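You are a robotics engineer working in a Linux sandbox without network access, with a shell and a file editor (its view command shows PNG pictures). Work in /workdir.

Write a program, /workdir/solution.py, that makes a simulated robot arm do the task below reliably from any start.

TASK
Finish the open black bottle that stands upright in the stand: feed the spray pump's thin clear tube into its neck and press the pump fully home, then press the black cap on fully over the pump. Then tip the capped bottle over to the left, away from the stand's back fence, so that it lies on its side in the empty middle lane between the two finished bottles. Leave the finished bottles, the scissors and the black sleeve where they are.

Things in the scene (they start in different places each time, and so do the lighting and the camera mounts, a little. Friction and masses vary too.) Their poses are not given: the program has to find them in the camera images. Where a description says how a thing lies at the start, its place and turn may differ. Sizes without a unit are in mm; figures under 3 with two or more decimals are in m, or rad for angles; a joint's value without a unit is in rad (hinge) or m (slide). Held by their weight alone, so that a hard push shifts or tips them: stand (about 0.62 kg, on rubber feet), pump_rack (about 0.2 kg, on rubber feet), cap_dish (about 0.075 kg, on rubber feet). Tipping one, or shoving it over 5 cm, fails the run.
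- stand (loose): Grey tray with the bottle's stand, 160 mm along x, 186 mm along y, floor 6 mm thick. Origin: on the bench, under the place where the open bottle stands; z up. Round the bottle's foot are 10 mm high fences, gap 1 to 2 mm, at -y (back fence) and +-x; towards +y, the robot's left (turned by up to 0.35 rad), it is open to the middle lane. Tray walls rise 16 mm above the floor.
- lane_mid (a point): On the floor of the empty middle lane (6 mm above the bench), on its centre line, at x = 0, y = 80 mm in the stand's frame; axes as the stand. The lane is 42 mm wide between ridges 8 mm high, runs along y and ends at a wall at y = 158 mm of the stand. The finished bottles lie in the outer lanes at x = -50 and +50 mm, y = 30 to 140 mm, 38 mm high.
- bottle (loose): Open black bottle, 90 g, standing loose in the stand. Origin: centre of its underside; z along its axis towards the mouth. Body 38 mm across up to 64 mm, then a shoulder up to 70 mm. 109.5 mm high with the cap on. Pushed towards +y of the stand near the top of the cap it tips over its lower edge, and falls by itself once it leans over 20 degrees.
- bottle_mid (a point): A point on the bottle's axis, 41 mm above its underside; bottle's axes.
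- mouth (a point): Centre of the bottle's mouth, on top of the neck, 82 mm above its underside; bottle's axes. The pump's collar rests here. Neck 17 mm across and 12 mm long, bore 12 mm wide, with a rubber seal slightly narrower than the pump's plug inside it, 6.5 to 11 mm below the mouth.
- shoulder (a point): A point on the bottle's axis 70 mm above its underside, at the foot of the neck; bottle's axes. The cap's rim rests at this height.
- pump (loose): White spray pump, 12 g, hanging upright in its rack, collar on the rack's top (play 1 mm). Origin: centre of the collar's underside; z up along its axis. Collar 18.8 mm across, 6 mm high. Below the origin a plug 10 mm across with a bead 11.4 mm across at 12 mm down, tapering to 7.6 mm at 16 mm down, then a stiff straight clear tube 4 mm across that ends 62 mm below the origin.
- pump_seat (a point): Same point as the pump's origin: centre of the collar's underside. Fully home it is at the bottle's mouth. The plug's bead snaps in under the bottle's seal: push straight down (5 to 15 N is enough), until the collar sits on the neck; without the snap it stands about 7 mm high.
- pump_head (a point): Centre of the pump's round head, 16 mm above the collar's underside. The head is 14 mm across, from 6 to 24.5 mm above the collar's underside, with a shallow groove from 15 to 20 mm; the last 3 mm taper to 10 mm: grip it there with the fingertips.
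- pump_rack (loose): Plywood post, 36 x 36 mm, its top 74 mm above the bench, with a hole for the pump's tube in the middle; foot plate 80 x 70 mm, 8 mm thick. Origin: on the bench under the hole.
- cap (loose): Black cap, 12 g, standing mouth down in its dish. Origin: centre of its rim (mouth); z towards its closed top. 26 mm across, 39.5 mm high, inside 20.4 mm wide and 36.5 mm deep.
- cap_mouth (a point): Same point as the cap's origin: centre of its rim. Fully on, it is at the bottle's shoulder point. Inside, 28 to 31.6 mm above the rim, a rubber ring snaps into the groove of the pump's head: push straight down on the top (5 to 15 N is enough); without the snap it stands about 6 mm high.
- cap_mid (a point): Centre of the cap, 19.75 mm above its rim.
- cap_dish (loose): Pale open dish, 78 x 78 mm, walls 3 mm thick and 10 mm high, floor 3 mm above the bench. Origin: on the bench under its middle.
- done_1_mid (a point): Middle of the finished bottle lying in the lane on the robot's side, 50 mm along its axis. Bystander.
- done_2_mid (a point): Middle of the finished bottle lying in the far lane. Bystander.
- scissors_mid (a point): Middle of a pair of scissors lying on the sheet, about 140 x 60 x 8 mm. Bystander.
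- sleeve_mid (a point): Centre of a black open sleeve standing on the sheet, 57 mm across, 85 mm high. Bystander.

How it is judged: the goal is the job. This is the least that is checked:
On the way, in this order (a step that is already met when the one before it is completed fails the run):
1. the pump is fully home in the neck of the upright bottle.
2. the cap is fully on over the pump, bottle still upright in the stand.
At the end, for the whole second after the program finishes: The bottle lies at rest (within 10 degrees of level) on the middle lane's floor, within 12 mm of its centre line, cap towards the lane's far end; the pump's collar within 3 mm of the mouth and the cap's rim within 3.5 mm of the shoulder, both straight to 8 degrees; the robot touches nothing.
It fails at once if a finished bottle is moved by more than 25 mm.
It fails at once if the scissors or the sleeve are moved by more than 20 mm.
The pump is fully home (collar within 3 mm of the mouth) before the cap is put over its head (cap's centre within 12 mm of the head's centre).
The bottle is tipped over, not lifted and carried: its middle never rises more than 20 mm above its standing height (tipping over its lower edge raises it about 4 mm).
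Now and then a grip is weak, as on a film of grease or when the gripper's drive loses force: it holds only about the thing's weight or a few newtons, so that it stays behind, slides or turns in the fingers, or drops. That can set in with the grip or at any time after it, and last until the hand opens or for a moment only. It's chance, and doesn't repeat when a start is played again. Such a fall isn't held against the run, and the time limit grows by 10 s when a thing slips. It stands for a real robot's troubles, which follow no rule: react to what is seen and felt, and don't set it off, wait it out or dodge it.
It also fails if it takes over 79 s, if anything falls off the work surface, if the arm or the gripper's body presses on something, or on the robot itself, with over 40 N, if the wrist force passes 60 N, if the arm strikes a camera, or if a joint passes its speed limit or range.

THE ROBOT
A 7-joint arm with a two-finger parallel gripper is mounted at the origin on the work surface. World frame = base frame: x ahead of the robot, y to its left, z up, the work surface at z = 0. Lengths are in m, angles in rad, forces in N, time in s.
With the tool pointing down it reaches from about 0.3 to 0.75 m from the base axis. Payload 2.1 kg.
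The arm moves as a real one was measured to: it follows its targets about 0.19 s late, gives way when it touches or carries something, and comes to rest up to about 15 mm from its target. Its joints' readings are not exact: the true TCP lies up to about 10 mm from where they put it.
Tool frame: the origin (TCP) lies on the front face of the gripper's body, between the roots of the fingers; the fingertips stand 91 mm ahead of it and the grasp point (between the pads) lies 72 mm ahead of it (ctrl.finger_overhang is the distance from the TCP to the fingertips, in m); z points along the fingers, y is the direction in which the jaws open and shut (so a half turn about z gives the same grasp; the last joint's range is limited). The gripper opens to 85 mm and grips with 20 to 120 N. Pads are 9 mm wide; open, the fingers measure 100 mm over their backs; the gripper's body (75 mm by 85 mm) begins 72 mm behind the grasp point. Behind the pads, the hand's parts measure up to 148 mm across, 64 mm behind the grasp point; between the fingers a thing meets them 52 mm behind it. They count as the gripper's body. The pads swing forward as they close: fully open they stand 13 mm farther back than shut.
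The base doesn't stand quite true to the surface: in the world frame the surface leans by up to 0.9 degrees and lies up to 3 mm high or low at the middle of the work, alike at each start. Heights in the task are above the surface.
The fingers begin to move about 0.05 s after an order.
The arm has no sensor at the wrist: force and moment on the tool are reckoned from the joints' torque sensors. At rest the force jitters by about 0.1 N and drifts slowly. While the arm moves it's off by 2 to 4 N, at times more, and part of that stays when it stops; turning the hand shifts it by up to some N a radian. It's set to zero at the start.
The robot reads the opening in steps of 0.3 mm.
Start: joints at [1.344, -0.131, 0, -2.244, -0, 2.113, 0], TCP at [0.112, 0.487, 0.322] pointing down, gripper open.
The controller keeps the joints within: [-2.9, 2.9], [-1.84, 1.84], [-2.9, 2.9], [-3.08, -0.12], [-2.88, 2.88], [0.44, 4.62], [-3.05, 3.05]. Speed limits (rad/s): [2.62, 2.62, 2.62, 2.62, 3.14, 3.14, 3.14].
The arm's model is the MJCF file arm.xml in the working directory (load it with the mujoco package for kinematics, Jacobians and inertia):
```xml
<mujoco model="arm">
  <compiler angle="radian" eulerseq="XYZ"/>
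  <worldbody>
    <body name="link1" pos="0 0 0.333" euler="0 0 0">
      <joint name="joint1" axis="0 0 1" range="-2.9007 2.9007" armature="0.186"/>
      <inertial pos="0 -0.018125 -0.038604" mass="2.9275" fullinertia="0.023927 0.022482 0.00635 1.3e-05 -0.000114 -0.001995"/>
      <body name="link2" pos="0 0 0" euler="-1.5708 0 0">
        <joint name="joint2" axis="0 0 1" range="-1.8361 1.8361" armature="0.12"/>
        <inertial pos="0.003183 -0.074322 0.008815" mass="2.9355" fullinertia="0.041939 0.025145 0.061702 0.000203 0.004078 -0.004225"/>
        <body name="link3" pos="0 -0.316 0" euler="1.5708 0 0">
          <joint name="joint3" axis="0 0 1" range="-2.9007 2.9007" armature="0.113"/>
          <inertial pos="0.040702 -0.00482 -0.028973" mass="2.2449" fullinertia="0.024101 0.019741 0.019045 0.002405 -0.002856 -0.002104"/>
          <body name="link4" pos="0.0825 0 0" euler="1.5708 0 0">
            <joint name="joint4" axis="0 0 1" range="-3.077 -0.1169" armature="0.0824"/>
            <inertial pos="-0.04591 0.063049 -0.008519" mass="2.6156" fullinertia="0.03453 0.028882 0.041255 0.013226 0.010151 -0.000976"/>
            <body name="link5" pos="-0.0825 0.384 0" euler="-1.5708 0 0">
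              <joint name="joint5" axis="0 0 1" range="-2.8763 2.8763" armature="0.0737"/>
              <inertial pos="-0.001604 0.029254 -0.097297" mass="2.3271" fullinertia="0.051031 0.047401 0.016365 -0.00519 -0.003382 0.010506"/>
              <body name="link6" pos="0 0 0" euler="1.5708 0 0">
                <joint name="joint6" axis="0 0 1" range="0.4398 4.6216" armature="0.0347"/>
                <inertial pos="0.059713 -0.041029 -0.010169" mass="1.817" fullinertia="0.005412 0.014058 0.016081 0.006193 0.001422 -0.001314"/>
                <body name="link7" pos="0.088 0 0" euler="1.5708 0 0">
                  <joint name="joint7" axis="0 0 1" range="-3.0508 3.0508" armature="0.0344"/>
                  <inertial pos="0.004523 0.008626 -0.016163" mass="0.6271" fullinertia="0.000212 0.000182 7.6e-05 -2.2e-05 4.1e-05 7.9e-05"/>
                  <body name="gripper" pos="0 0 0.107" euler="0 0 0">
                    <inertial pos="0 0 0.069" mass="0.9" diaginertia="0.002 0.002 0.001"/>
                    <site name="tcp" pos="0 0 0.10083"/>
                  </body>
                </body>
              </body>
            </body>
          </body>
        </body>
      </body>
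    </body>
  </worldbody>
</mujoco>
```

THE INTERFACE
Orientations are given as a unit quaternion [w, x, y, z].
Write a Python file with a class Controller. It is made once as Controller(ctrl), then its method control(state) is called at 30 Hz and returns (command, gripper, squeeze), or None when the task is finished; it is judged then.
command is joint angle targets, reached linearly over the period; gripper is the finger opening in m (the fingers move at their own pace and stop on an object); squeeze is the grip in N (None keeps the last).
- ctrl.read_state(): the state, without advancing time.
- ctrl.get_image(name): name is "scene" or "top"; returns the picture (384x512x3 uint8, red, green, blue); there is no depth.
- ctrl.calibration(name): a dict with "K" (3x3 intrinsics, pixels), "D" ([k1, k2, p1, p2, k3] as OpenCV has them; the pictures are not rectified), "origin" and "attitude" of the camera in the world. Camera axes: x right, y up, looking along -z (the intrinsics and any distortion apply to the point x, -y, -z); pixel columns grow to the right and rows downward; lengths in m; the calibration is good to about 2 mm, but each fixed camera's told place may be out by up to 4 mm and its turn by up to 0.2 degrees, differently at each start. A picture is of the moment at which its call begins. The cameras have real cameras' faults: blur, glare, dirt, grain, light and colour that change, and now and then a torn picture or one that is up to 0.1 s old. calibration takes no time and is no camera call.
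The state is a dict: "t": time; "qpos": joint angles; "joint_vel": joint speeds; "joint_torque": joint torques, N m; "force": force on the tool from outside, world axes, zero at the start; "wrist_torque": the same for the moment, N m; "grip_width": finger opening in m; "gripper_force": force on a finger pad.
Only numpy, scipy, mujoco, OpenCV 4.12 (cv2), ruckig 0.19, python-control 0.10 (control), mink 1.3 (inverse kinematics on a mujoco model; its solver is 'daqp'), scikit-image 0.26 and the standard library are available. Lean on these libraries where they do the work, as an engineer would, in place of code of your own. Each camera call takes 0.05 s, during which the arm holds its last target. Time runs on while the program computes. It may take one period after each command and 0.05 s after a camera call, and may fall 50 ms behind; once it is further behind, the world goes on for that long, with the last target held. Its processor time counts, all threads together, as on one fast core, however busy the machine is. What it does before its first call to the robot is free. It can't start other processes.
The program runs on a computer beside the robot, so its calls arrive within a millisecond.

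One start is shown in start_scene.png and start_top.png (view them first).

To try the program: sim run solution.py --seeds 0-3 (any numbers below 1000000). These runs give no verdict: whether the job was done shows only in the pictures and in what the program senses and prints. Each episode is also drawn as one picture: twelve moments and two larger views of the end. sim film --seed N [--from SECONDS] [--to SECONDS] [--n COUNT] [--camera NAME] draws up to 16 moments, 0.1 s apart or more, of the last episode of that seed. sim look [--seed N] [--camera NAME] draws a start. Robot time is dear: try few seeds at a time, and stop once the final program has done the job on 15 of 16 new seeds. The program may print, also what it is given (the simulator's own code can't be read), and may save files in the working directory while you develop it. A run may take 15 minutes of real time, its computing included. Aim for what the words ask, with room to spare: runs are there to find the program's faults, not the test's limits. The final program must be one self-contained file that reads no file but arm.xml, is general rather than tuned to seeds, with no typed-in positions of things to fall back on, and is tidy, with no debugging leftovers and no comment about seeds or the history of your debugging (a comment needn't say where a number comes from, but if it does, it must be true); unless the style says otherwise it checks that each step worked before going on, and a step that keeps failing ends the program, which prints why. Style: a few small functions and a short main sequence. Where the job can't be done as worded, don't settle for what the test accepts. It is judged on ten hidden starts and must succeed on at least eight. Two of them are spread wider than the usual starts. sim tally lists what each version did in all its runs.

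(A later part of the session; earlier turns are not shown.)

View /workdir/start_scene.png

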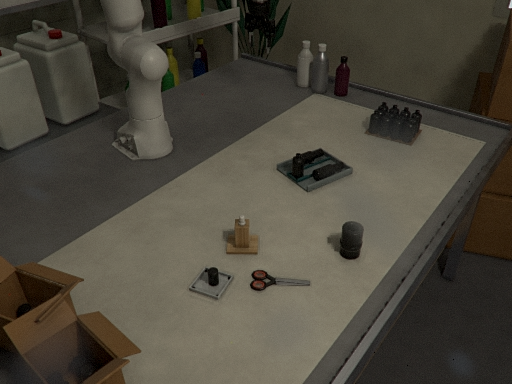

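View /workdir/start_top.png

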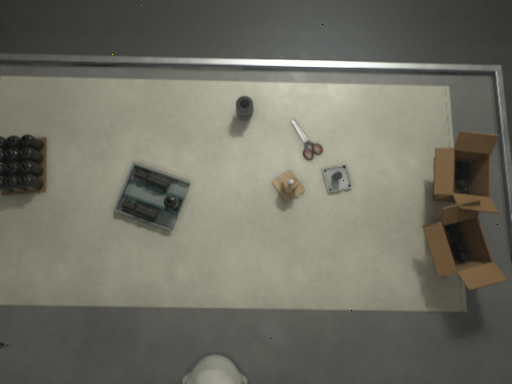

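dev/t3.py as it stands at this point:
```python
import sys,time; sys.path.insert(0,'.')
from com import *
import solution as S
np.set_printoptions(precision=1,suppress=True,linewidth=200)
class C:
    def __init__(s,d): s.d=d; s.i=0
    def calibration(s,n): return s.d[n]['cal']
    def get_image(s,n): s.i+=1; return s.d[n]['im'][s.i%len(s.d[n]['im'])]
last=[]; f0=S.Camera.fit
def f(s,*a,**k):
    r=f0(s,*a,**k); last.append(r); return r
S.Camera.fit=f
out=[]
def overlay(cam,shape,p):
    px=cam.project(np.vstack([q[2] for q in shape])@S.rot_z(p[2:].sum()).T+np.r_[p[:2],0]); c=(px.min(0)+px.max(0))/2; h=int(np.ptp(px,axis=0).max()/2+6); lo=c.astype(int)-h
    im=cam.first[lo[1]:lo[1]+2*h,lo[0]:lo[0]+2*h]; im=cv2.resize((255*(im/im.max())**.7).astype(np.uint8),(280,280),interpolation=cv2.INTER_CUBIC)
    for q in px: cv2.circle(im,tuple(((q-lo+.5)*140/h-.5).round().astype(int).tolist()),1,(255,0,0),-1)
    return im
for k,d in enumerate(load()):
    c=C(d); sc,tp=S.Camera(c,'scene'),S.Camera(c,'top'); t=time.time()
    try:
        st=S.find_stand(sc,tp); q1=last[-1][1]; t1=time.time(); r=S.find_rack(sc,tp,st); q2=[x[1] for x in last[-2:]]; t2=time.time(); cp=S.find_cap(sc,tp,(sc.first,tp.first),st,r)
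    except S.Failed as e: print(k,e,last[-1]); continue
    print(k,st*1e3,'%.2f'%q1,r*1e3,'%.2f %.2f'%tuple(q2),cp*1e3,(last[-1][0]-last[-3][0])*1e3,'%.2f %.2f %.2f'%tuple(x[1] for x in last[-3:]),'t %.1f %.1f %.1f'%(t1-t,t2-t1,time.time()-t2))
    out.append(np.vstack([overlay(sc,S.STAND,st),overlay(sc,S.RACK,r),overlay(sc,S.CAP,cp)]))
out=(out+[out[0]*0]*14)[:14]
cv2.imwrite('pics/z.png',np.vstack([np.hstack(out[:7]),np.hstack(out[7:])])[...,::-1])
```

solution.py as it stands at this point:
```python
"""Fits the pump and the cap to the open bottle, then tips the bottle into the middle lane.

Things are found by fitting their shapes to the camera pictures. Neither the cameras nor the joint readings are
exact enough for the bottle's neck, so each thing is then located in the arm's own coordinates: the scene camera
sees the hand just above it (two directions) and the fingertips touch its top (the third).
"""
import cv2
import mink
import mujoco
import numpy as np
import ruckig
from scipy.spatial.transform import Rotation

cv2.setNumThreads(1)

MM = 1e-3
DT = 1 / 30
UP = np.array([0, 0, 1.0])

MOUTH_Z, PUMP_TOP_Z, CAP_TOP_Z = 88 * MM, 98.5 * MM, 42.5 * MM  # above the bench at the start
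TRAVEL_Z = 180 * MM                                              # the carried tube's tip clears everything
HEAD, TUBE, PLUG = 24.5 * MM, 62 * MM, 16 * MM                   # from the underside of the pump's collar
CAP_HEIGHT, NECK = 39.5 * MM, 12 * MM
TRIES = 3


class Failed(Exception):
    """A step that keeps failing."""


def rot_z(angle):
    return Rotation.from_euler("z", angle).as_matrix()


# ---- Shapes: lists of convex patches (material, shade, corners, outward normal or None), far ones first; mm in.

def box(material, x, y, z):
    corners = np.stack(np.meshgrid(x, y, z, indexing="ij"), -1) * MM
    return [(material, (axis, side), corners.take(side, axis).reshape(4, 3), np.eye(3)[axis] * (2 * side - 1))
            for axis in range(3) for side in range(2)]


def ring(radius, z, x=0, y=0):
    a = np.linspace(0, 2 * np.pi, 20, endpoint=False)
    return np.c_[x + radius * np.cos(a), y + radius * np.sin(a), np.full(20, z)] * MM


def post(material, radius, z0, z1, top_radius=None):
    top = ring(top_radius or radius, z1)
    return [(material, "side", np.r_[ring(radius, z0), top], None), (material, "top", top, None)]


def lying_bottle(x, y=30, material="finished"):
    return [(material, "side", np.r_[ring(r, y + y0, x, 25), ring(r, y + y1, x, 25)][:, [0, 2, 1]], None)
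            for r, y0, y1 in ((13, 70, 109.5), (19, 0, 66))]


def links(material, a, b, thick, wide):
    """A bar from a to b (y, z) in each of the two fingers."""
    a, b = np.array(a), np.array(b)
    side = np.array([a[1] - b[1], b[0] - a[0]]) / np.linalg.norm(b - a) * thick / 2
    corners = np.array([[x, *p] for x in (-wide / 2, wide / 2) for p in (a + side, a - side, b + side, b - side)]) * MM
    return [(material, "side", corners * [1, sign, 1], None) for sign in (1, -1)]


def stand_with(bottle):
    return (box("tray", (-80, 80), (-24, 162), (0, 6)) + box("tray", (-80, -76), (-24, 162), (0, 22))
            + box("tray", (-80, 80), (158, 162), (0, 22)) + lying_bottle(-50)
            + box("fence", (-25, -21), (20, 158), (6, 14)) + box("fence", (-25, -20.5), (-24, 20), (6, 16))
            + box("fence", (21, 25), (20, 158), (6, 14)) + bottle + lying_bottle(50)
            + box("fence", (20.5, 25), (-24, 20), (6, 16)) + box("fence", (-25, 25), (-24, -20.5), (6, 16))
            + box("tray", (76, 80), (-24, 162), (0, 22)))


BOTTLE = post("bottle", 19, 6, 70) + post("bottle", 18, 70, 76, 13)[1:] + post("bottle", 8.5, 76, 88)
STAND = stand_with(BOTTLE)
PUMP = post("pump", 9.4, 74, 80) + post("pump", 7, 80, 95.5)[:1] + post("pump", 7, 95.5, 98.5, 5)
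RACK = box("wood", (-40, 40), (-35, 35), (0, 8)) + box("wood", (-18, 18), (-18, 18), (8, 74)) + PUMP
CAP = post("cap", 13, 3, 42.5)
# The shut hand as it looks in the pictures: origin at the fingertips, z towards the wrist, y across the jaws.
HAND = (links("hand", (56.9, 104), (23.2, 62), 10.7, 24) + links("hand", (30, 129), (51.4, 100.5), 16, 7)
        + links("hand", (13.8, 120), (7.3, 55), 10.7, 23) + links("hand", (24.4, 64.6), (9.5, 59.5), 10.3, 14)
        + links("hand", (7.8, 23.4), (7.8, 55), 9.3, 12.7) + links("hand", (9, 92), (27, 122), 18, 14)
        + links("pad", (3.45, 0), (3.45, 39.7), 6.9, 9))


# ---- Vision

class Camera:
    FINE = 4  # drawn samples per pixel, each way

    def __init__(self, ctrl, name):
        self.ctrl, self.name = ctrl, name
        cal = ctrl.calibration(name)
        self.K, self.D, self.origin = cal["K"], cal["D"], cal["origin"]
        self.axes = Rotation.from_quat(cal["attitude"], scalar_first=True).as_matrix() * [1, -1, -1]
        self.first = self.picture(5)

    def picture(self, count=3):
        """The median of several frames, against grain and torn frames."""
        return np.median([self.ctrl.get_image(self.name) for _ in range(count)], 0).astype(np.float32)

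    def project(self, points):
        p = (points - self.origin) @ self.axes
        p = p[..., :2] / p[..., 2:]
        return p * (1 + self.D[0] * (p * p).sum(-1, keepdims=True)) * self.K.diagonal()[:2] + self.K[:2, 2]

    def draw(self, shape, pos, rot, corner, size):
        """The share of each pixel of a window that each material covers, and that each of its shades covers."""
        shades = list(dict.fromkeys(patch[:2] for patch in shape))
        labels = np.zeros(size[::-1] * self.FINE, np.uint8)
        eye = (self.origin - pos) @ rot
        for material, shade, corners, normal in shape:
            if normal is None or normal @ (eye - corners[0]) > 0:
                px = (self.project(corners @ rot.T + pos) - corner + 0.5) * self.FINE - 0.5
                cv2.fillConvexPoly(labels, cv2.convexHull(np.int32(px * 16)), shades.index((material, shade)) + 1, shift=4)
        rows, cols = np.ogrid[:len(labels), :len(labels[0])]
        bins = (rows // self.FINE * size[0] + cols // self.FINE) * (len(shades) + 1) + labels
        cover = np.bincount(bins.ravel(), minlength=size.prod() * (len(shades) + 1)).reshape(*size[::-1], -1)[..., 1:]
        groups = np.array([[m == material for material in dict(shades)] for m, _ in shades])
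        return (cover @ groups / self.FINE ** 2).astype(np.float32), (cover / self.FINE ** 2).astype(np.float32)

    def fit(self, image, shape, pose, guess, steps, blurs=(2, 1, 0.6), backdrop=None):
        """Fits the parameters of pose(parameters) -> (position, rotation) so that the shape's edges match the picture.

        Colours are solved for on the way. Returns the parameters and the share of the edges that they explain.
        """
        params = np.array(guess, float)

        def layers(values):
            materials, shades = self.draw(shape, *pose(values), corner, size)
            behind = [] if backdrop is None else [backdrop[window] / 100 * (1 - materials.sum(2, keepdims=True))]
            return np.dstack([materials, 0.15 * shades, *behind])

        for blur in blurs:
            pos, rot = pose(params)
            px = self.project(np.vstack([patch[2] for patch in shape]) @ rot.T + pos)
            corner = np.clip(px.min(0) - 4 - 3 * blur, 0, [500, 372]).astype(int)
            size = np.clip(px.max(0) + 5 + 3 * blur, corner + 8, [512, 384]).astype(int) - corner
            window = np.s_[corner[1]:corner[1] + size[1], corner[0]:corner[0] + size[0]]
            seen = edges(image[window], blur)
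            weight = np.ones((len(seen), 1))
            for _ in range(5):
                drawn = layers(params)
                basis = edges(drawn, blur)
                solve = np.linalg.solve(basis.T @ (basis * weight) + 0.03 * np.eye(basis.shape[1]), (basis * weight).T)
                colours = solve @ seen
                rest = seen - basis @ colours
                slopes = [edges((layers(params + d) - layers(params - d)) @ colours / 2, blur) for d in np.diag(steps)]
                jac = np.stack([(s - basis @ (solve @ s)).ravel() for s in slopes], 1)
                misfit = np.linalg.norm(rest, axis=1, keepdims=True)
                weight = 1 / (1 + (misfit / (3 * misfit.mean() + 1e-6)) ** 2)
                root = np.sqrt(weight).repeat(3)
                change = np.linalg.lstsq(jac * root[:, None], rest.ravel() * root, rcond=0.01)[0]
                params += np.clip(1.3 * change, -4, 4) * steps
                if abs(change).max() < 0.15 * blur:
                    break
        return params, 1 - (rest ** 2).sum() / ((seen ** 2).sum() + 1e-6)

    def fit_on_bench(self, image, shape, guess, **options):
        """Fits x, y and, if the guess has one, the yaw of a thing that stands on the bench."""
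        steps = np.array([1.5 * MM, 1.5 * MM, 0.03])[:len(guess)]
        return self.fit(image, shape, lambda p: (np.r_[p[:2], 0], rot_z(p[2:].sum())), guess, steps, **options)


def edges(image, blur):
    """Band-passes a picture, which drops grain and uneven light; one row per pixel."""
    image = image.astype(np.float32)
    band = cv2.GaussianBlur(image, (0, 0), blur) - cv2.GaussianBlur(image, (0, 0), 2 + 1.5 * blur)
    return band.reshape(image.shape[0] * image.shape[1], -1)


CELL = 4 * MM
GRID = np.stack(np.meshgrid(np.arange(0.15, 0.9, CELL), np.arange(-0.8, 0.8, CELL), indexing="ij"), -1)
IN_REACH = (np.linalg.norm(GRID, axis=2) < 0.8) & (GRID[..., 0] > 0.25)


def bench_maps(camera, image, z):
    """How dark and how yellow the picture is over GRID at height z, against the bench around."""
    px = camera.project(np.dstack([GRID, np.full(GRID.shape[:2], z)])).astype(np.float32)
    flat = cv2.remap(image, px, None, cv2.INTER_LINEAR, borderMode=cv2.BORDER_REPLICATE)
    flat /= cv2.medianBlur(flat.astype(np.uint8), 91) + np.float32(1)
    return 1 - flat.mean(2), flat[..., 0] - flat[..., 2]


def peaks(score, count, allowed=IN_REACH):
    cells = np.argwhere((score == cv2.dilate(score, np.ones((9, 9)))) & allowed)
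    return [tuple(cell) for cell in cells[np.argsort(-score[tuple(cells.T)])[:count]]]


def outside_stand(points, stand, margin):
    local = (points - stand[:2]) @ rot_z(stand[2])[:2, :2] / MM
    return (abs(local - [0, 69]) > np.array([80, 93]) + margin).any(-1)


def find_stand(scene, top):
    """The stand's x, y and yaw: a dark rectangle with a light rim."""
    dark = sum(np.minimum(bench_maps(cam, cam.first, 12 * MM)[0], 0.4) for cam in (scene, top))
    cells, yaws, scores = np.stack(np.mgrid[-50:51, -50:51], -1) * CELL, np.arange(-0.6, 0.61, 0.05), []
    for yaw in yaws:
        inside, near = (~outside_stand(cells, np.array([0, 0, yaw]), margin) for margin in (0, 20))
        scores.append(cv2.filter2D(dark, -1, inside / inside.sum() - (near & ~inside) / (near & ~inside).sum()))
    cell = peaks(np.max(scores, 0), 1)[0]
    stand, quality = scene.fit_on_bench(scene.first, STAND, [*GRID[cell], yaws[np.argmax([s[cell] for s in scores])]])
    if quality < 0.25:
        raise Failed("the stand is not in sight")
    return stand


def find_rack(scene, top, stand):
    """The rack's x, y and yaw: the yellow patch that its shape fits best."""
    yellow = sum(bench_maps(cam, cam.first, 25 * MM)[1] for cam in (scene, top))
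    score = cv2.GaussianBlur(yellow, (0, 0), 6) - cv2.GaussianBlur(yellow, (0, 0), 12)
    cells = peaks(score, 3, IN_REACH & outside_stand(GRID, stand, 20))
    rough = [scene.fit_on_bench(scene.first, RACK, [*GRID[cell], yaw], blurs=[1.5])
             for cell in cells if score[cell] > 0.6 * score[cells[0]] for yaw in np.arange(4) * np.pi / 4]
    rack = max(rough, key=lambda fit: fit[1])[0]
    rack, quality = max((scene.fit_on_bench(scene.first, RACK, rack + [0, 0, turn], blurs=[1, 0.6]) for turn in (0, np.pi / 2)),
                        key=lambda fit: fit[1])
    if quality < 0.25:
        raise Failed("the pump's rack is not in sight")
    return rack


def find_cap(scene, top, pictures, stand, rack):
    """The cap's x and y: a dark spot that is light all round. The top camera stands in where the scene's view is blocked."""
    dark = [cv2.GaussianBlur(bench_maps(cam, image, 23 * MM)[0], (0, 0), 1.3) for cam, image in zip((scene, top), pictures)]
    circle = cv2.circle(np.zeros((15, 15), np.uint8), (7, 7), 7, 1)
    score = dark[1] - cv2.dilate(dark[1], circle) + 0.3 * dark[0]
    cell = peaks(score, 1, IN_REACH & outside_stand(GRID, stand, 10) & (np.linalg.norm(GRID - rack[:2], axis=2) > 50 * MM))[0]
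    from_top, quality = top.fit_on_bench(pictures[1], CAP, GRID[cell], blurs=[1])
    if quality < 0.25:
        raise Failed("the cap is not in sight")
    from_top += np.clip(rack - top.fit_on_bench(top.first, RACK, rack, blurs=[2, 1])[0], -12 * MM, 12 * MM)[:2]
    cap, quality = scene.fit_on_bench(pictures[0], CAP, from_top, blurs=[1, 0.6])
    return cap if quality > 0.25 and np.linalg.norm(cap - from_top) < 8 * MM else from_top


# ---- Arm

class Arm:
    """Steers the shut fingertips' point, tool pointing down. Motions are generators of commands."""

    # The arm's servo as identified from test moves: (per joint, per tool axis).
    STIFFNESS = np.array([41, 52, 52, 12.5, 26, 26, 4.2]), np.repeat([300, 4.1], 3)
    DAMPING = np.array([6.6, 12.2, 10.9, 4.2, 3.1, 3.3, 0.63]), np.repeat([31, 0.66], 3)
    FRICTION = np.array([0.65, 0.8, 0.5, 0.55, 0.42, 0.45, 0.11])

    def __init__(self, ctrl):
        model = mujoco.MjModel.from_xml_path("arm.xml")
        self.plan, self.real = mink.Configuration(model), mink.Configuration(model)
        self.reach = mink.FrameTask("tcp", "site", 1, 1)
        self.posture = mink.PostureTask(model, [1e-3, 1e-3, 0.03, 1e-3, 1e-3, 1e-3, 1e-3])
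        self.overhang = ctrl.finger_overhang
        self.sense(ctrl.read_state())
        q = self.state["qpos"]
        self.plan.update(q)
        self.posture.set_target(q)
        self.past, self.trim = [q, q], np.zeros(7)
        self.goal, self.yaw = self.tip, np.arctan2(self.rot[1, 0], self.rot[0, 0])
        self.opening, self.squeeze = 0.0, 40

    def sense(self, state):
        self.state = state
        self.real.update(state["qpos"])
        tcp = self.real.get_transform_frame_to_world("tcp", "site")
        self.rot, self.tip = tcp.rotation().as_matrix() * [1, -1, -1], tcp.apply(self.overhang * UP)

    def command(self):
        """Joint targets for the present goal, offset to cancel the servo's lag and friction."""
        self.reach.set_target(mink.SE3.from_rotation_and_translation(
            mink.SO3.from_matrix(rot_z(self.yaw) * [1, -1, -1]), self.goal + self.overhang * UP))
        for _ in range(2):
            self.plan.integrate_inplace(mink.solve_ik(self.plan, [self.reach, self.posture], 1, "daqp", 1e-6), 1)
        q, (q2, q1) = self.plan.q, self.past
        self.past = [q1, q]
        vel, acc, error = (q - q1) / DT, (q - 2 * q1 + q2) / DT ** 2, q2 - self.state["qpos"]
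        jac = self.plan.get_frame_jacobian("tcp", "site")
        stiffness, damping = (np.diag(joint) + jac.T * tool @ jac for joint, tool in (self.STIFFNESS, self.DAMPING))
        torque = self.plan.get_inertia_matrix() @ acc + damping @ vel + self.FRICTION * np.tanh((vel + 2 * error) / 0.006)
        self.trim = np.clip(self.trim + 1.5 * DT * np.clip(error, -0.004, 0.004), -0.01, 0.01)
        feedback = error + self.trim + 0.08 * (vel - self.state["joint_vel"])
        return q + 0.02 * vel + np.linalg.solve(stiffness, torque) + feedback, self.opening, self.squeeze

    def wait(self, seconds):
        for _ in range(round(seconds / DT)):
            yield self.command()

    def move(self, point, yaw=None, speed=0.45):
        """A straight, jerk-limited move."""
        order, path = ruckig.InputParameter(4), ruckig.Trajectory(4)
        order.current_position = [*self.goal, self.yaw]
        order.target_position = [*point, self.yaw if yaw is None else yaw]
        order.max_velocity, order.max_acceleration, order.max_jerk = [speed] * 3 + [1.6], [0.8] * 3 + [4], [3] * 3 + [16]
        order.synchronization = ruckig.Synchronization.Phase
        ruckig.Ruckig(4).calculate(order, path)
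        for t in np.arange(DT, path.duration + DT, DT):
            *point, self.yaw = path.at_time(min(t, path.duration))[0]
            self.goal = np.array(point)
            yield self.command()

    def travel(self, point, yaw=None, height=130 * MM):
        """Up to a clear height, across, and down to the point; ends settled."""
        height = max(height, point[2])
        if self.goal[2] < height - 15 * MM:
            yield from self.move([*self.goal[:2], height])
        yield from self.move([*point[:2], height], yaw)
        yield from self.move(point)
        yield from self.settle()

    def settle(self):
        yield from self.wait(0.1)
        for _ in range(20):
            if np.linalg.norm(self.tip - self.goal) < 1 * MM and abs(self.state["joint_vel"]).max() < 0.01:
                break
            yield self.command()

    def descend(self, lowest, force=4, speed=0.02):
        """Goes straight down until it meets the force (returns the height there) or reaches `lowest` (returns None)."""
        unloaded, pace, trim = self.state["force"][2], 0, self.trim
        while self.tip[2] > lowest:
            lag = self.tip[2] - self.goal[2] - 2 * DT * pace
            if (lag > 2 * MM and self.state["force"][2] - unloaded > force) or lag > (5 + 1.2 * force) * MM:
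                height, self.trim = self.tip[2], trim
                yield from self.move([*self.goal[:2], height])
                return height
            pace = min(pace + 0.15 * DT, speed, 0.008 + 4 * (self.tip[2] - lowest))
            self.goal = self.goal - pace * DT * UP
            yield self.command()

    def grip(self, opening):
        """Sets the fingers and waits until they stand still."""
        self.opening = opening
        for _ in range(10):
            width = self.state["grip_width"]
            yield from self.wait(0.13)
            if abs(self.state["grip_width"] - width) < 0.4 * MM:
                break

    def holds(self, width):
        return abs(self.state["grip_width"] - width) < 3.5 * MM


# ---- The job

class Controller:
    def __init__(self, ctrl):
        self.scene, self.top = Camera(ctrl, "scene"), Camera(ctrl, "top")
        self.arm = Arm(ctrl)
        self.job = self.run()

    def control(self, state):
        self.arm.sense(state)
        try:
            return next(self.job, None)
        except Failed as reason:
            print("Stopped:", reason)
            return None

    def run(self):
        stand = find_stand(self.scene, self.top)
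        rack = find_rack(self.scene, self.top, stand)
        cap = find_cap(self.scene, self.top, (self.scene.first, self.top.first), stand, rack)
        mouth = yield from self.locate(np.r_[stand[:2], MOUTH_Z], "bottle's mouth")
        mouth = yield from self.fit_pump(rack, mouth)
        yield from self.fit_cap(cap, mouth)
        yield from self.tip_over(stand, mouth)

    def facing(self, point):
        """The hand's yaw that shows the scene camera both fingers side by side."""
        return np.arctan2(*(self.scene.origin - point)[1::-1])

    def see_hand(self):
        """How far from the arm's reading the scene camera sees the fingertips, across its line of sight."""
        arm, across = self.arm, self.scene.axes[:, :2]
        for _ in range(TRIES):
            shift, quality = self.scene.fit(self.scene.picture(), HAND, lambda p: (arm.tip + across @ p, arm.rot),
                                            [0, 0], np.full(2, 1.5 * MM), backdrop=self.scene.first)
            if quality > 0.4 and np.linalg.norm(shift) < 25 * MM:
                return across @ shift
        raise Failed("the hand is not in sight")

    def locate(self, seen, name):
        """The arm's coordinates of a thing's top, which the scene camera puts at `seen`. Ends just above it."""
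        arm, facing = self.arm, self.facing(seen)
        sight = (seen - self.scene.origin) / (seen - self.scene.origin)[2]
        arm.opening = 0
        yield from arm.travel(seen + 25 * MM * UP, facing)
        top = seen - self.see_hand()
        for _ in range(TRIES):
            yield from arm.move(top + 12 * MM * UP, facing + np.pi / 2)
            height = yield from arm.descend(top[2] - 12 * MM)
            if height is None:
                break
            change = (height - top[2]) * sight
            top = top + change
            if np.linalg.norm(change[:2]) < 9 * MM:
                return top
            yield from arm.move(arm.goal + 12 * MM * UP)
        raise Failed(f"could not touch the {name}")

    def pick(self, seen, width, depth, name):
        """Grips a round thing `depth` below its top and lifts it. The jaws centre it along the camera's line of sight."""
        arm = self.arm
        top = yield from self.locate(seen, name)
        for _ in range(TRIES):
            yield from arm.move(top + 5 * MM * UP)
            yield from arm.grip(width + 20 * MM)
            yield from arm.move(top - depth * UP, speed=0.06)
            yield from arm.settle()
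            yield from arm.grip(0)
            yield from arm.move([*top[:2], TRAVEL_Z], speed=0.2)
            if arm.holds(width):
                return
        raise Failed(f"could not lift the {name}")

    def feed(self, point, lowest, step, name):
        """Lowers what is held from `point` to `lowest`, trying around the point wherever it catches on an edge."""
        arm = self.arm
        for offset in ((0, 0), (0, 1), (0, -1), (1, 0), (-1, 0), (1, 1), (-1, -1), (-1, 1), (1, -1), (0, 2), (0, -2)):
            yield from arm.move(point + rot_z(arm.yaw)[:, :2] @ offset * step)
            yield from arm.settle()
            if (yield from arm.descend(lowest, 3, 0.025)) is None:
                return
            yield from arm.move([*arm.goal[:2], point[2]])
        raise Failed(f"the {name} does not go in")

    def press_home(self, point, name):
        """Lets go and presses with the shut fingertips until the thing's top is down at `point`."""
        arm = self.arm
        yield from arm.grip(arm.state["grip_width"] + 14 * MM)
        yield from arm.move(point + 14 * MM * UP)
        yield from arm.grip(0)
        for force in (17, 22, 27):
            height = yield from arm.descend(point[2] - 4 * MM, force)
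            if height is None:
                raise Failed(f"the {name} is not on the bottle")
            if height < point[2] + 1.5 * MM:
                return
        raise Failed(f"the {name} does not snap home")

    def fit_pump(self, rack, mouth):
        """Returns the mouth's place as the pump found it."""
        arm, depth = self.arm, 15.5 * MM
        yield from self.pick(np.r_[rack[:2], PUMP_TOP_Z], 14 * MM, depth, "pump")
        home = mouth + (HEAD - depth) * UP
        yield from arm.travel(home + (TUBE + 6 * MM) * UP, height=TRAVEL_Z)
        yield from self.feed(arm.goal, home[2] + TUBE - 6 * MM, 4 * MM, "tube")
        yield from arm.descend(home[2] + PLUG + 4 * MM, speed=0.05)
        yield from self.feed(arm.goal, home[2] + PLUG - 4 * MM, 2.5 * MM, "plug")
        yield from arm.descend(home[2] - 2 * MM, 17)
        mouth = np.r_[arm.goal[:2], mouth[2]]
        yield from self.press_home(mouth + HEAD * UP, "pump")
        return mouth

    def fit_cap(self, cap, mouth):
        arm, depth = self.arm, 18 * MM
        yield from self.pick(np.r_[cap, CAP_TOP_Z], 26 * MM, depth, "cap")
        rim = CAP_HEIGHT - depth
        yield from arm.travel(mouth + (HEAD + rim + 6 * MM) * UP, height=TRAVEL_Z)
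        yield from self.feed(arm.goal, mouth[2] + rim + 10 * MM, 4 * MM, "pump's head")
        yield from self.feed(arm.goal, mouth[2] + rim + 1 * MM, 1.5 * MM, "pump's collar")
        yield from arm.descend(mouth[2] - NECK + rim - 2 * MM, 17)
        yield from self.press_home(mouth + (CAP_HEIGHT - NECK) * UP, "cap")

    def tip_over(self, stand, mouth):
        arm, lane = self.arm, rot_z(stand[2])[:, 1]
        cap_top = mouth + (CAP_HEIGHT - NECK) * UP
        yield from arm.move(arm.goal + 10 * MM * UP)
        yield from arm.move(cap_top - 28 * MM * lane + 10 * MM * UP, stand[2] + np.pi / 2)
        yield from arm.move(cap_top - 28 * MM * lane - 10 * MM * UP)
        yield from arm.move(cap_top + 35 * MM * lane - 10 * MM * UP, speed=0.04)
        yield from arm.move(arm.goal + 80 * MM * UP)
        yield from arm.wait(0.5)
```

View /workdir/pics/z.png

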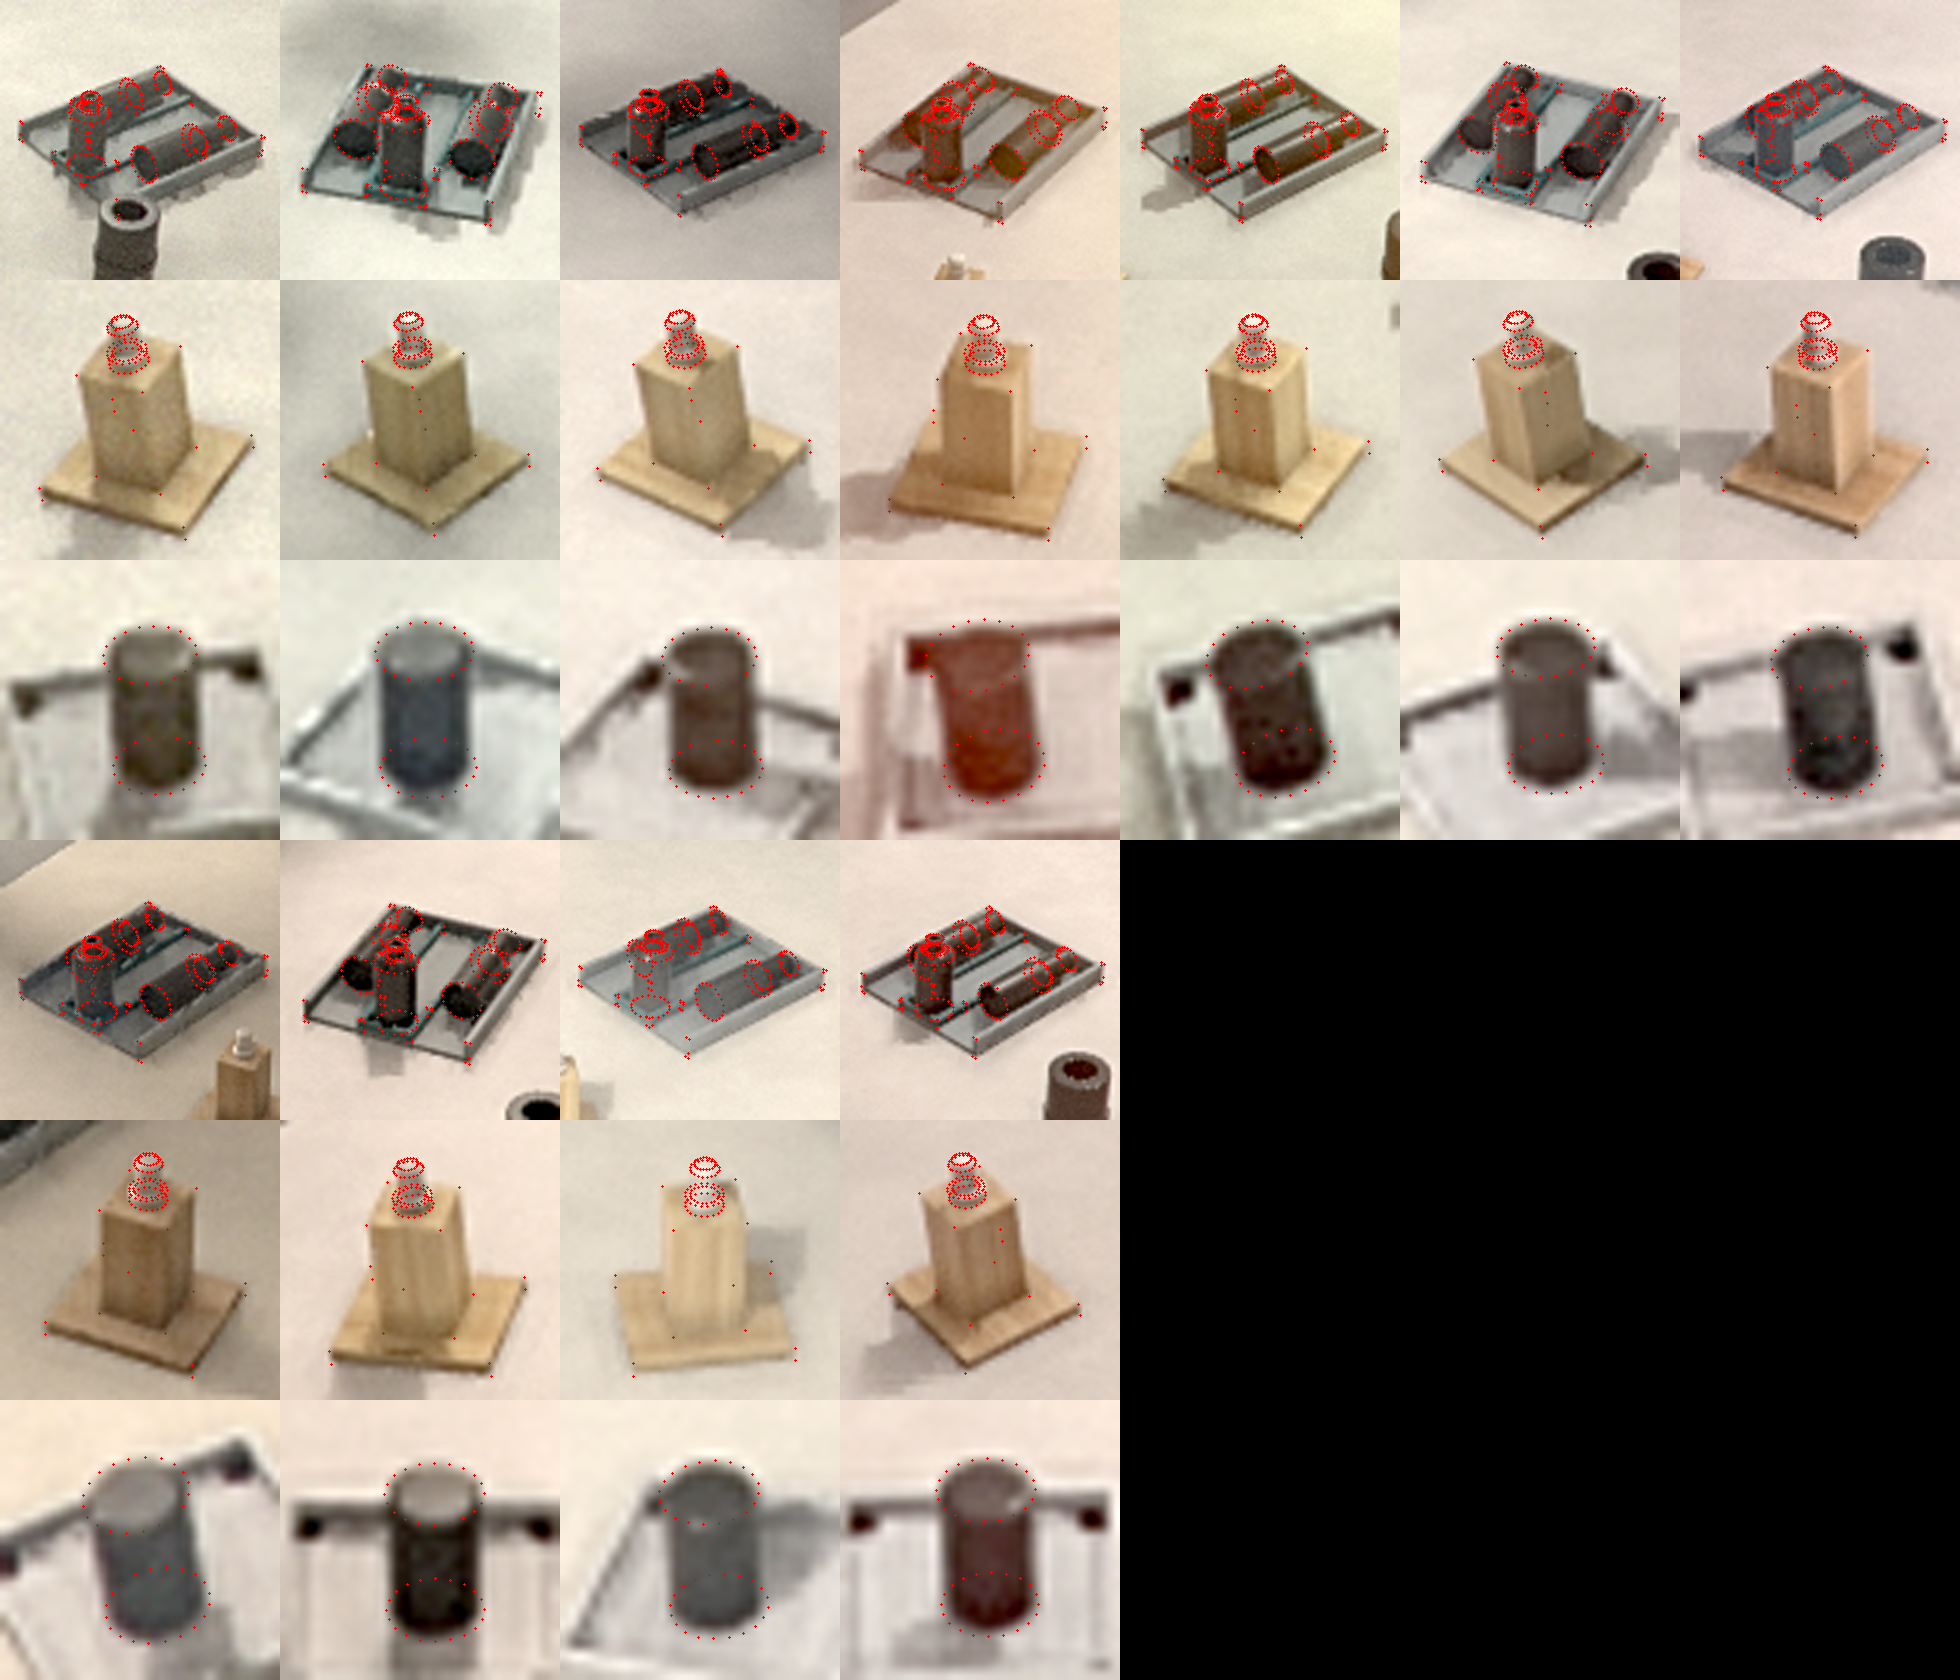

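```bash
cd /workdir; python - <<'E'
s=open('solution.py').read()
a=s.index('    cell = peaks(np.max(scores, 0), 1)[0]'); b=s.index('    if quality < 0.25:\n        raise Failed("the stand')
s=s[:a]+'''    score, turn = np.max(scores, 0), yaws[np.argmax(scores, 0)]
    rough = best(scene.fit_on_bench(scene.first, STAND, [*GRID[cell], turn[cell]], blurs=[4, 2]) for cell in peaks(score, 3))[0]
    stand, quality = scene.fit_on_bench(scene.first, STAND, rough, blurs=[1.2, 0.6])
'''+s[b:]
a=s.index('    cells = peaks(score, 3, IN_REACH & outside_stand(GRID, stand, 20))'); b=s.index('    if quality < 0.25:\n        raise Failed("the pump\'s rack')
s=s[:a]+'''    rough = best(scene.fit_on_bench(scene.first, RACK, [*GRID[cell], yaw], blurs=[2, 1])
                 for cell in peaks(score, 3, outside_stand(GRID, stand, 20)) for yaw in np.arange(4) * np.pi / 4)[0]
    rack, quality = best(scene.fit_on_bench(scene.first, RACK, rough + [0, 0, turn], blurs=[1, 0.6]) for turn in (0, np.pi / 2))
'''+s[b:]
a=s.index('    cell = peaks(score, 1, IN_REACH &'); b=s.index('    if quality < 0.25:\n        raise Failed("the cap')
s=s[:a]+'''    cells = peaks(score, 3, outside_stand(GRID, stand, 10) & (np.linalg.norm(GRID - rack[:2], axis=2) > 50 * MM))
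    from_top, quality = best(top.fit_on_bench(pictures[1], CAP, GRID[cell], blurs=[1]) for cell in cells)
'''+s[b:]
a=s.index('def peaks('); b=s.index('def outside_stand')
s=s[:a]+'''def peaks(score, count, allowed=True):
    """The cells of the highest peaks within reach, leaving out those far below the best."""
    cells = np.argwhere((score == cv2.dilate(score, np.ones((15, 15)))) & IN_REACH & allowed)
    heights = score[tuple(cells.T)]
    return [tuple(cells[i]) for i in np.argsort(-heights)[:count] if heights[i] >= heights.max() - 0.45 * abs(heights.max())]


def best(fits):
    return max(fits, key=lambda fit: fit[1])


'''+s[b:]
open('solution.py','w').write(s)
E
cat >> dev/t3.py <<'E'
E
sed -i 's/^    c=C(d); sc/    last.clear(); c=C(d); sc/; s/^    out.append(np.vstack/    if "-v" in sys.argv: print([((x[0]*1e3).round().tolist(),round(float(x[1]),2)) for x in last if len(x[0])==2]+[((x[0]*1e3).round().tolist(),round(float(x[1]),2)) for x in last[:3]])\n&/' dev/t3.py; OMP_NUM_THREADS=1 python dev/t3.py -v
```

```text
0 [ 622.1   78.2 -351.3] 0.49 [ 441.9 -347.   278. ] 0.76 0.33 [ 459.9 -156.7] [-314.2 -112.6] 0.28 0.47 0.43 t 0.7 0.5 0.1
[([460.0, -157.0], 0.66), ([774.0, -44.0], 0.28), ([460.0, -157.0], 0.43), ([624.0, 76.0, -370.0], 0.72), ([424.0, -435.0, -63.0], 0.06), ([622.0, 78.0, -351.0], 0.49)]
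1 [535.4 138.2 293.1] 0.47 [ 422.7 -249.   -20.6] 0.80 0.48 [ 564.6 -151.1] [-220.5  -96.5] 0.24 0.45 0.46 t 0.7 0.6 0.1
[([562.0, -148.0], 0.67), ([785.0, -55.0], 0.24), ([565.0, -151.0], 0.46), ([537.0, 135.0, 259.0], 0.75), ([537.0, 134.0, 243.0], 0.68), ([258.0, 780.0, -367.0], 0.23)]
2 [ 509.8  145.2 -294.8] 0.65 [ 461.1 -350.6  103.4] 0.69 0.36 [ 523.4 -117.8] [-201.5 -143.6] 0.09 0.50 0.48 t 0.8 0.8 0.1
[([524.0, -120.0], 0.59), ([725.0, 26.0], 0.09), ([523.0, -118.0], 0.48), ([512.0, 144.0, -303.0], 0.84), ([317.0, 66.0, 612.0], 0.08), ([471.0, -353.0, 369.0], 0.19)]
3 [454.1  -8.2  53.2] 0.73 [ 611.3 -189.5  361.7] 0.64 0.37 [ 573.8 -395.3] [255.9 284.2] 0.24 0.43 0.43 t 0.8 0.8 0.1
[([574.0, -398.0], 0.55), ([796.0, -73.0], 0.18), ([318.0, -680.0], 0.24), ([574.0, -395.0], 0.43), ([455.0, -10.0, 55.0], 0.86), ([699.0, -119.0, -665.0], 0.11), ([781.0, -91.0, 526.0], 0.35)]
4 [ 548.7   -1.  -285.2] 0.59 [ 548.1 -215.2  158.7] 0.64 0.38 [ 428.1 -436.2] [0.9 1.2] 0.56 0.28 0.46 t 0.8 0.6 0.1
[([427.0, -437.0], 0.56), ([428.0, -436.0], 0.46), ([549.0, -3.0, -310.0], 0.68), ([771.0, -89.0, -625.0], 0.09), ([496.0, -279.0, -598.0], 0.06)]
5 [ 567.3   -4.  -154. ] 0.52 [ 503.8 -102.4  116.3] 0.45 0.27 [ 484.4 -218.4] [0.6 1.5] 0.59 0.44 0.47 t 0.6 0.6 0.1
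[([484.0, -220.0], 0.59), ([484.0, -218.0], 0.47), ([251.0, -754.0, 89.0], 0.2), ([568.0, -6.0, -184.0], 0.7), ([567.0, -4.0, -154.0], 0.52)]
6 [577.8  28.4 199.2] 0.61 [ 435.8 -352.2  -50.6] 0.61 0.37 [ 494.7 -198.8] [177.3 479.8] 0.27 0.25 0.49 t 0.8 0.7 0.1
[([494.0, -197.0], 0.62), ([317.0, -679.0], 0.27), ([495.0, -199.0], 0.49), ([580.0, 27.0, 192.0], 0.74), ([328.0, 750.0, -59.0], 0.19), ([414.0, -442.0, -189.0], 0.07)]
7 [ 553.9   75.7 -196.8] 0.78 [ 541.3 -121.3   61. ] 0.56 0.37 [ 496.6 -285.6] [-289.5 -208.3] 0.23 0.52 0.53 t 0.8 0.3 0.1
[([496.0, -286.0], 0.52), ([786.0, -77.0], 0.23), ([497.0, -286.0], 0.53), ([554.0, 75.0, -200.0], 0.74), ([710.0, -124.0, -469.0], 0.06), ([318.0, -683.0, -96.0], 0.11)]
8 [428.3 -51.4 -83.2] 0.62 [630.7 -96.3 190.5] 0.66 0.35 [ 528.3 -448.1] [-225.4 -546.5] 0.17 0.56 0.39 t 0.3 0.8 0.1
[([530.0, -447.0], 0.54), ([754.0, 98.0], 0.17), ([528.0, -448.0], 0.39), ([429.0, -52.0, -97.0], 0.77), ([428.0, -51.0, -83.0], 0.62), ([631.0, -97.0, 199.0], 0.64)]
9 [502.   64.5 192.2] 0.70 [ 382.6 -207.6  506.6] 0.74 0.42 [ 621.  -127.9] [-138.3  -69.9] 0.27 0.46 0.40 t 0.3 0.5 0.1
[([616.0, -127.0], 0.66), ([759.0, -58.0], 0.27), ([621.0, -128.0], 0.4), ([502.0, 63.0, 186.0], 0.84), ([502.0, 64.0, 192.0], 0.7), ([383.0, -208.0, 509.0], 0.76)]
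10 [ 532.1  119.2 -228.7] 0.76 [576.  -91.1 802.8] 0.39 0.22 [ 502.5 -244.3] [ -50.1 -804.5] 0.26 0.39 0.53 t 0.8 0.6 0.1
[([502.0, -243.0], 0.54), ([553.0, 560.0], 0.26), ([502.0, -244.0], 0.53), ([532.0, 118.0, -236.0], 0.89), ([314.0, 762.0, -32.0], 0.24), ([342.0, -700.0, 269.0], 0.15)]
11 [ 430.   -33.6 -338.7] 0.61 [ 467.  -273.3   54.1] 0.63 0.30 [ 574.5 -157.8] [239.9 512.2] 0.12 0.36 0.58 t 0.8 0.8 0.1
[([779.0, -77.0], 0.25), ([570.0, -154.0], 0.63), ([335.0, -670.0], 0.12), ([575.0, -158.0], 0.58), ([433.0, -35.0, -351.0], 0.81), ([517.0, -1.0, 1145.0], 0.35), ([303.0, -706.0, 852.0], 0.05)]
12 [ 524.2   62.5 -257. ] 0.62 [ 465.  -323.3  272.2] 0.75 0.36 [ 507.2 -136.1] [-0.3 -0.2] 0.61 0.47 0.44 t 0.7 0.8 0.1
[([507.0, -136.0], 0.61), ([507.0, -136.0], 0.44), ([526.0, 60.0, -276.0], 0.82), ([533.0, 58.0, -249.0], 0.5), ([335.0, 268.0, -332.0], 0.07)]
13 [ 517.6   72.5 -171.2] 0.61 [ 449.3 -298.8 -253.2] 0.73 0.54 [ 602.9 -173.9] [-160.3 -163. ] 0.23 0.40 0.51 t 0.5 0.3 0.1
[([600.0, -172.0], 0.67), ([763.0, -11.0], 0.23), ([603.0, -174.0], 0.51), ([518.0, 71.0, -196.0], 0.67), ([701.0, -50.0, 11.0], 0.19), ([518.0, 73.0, -171.0], 0.61)]
```

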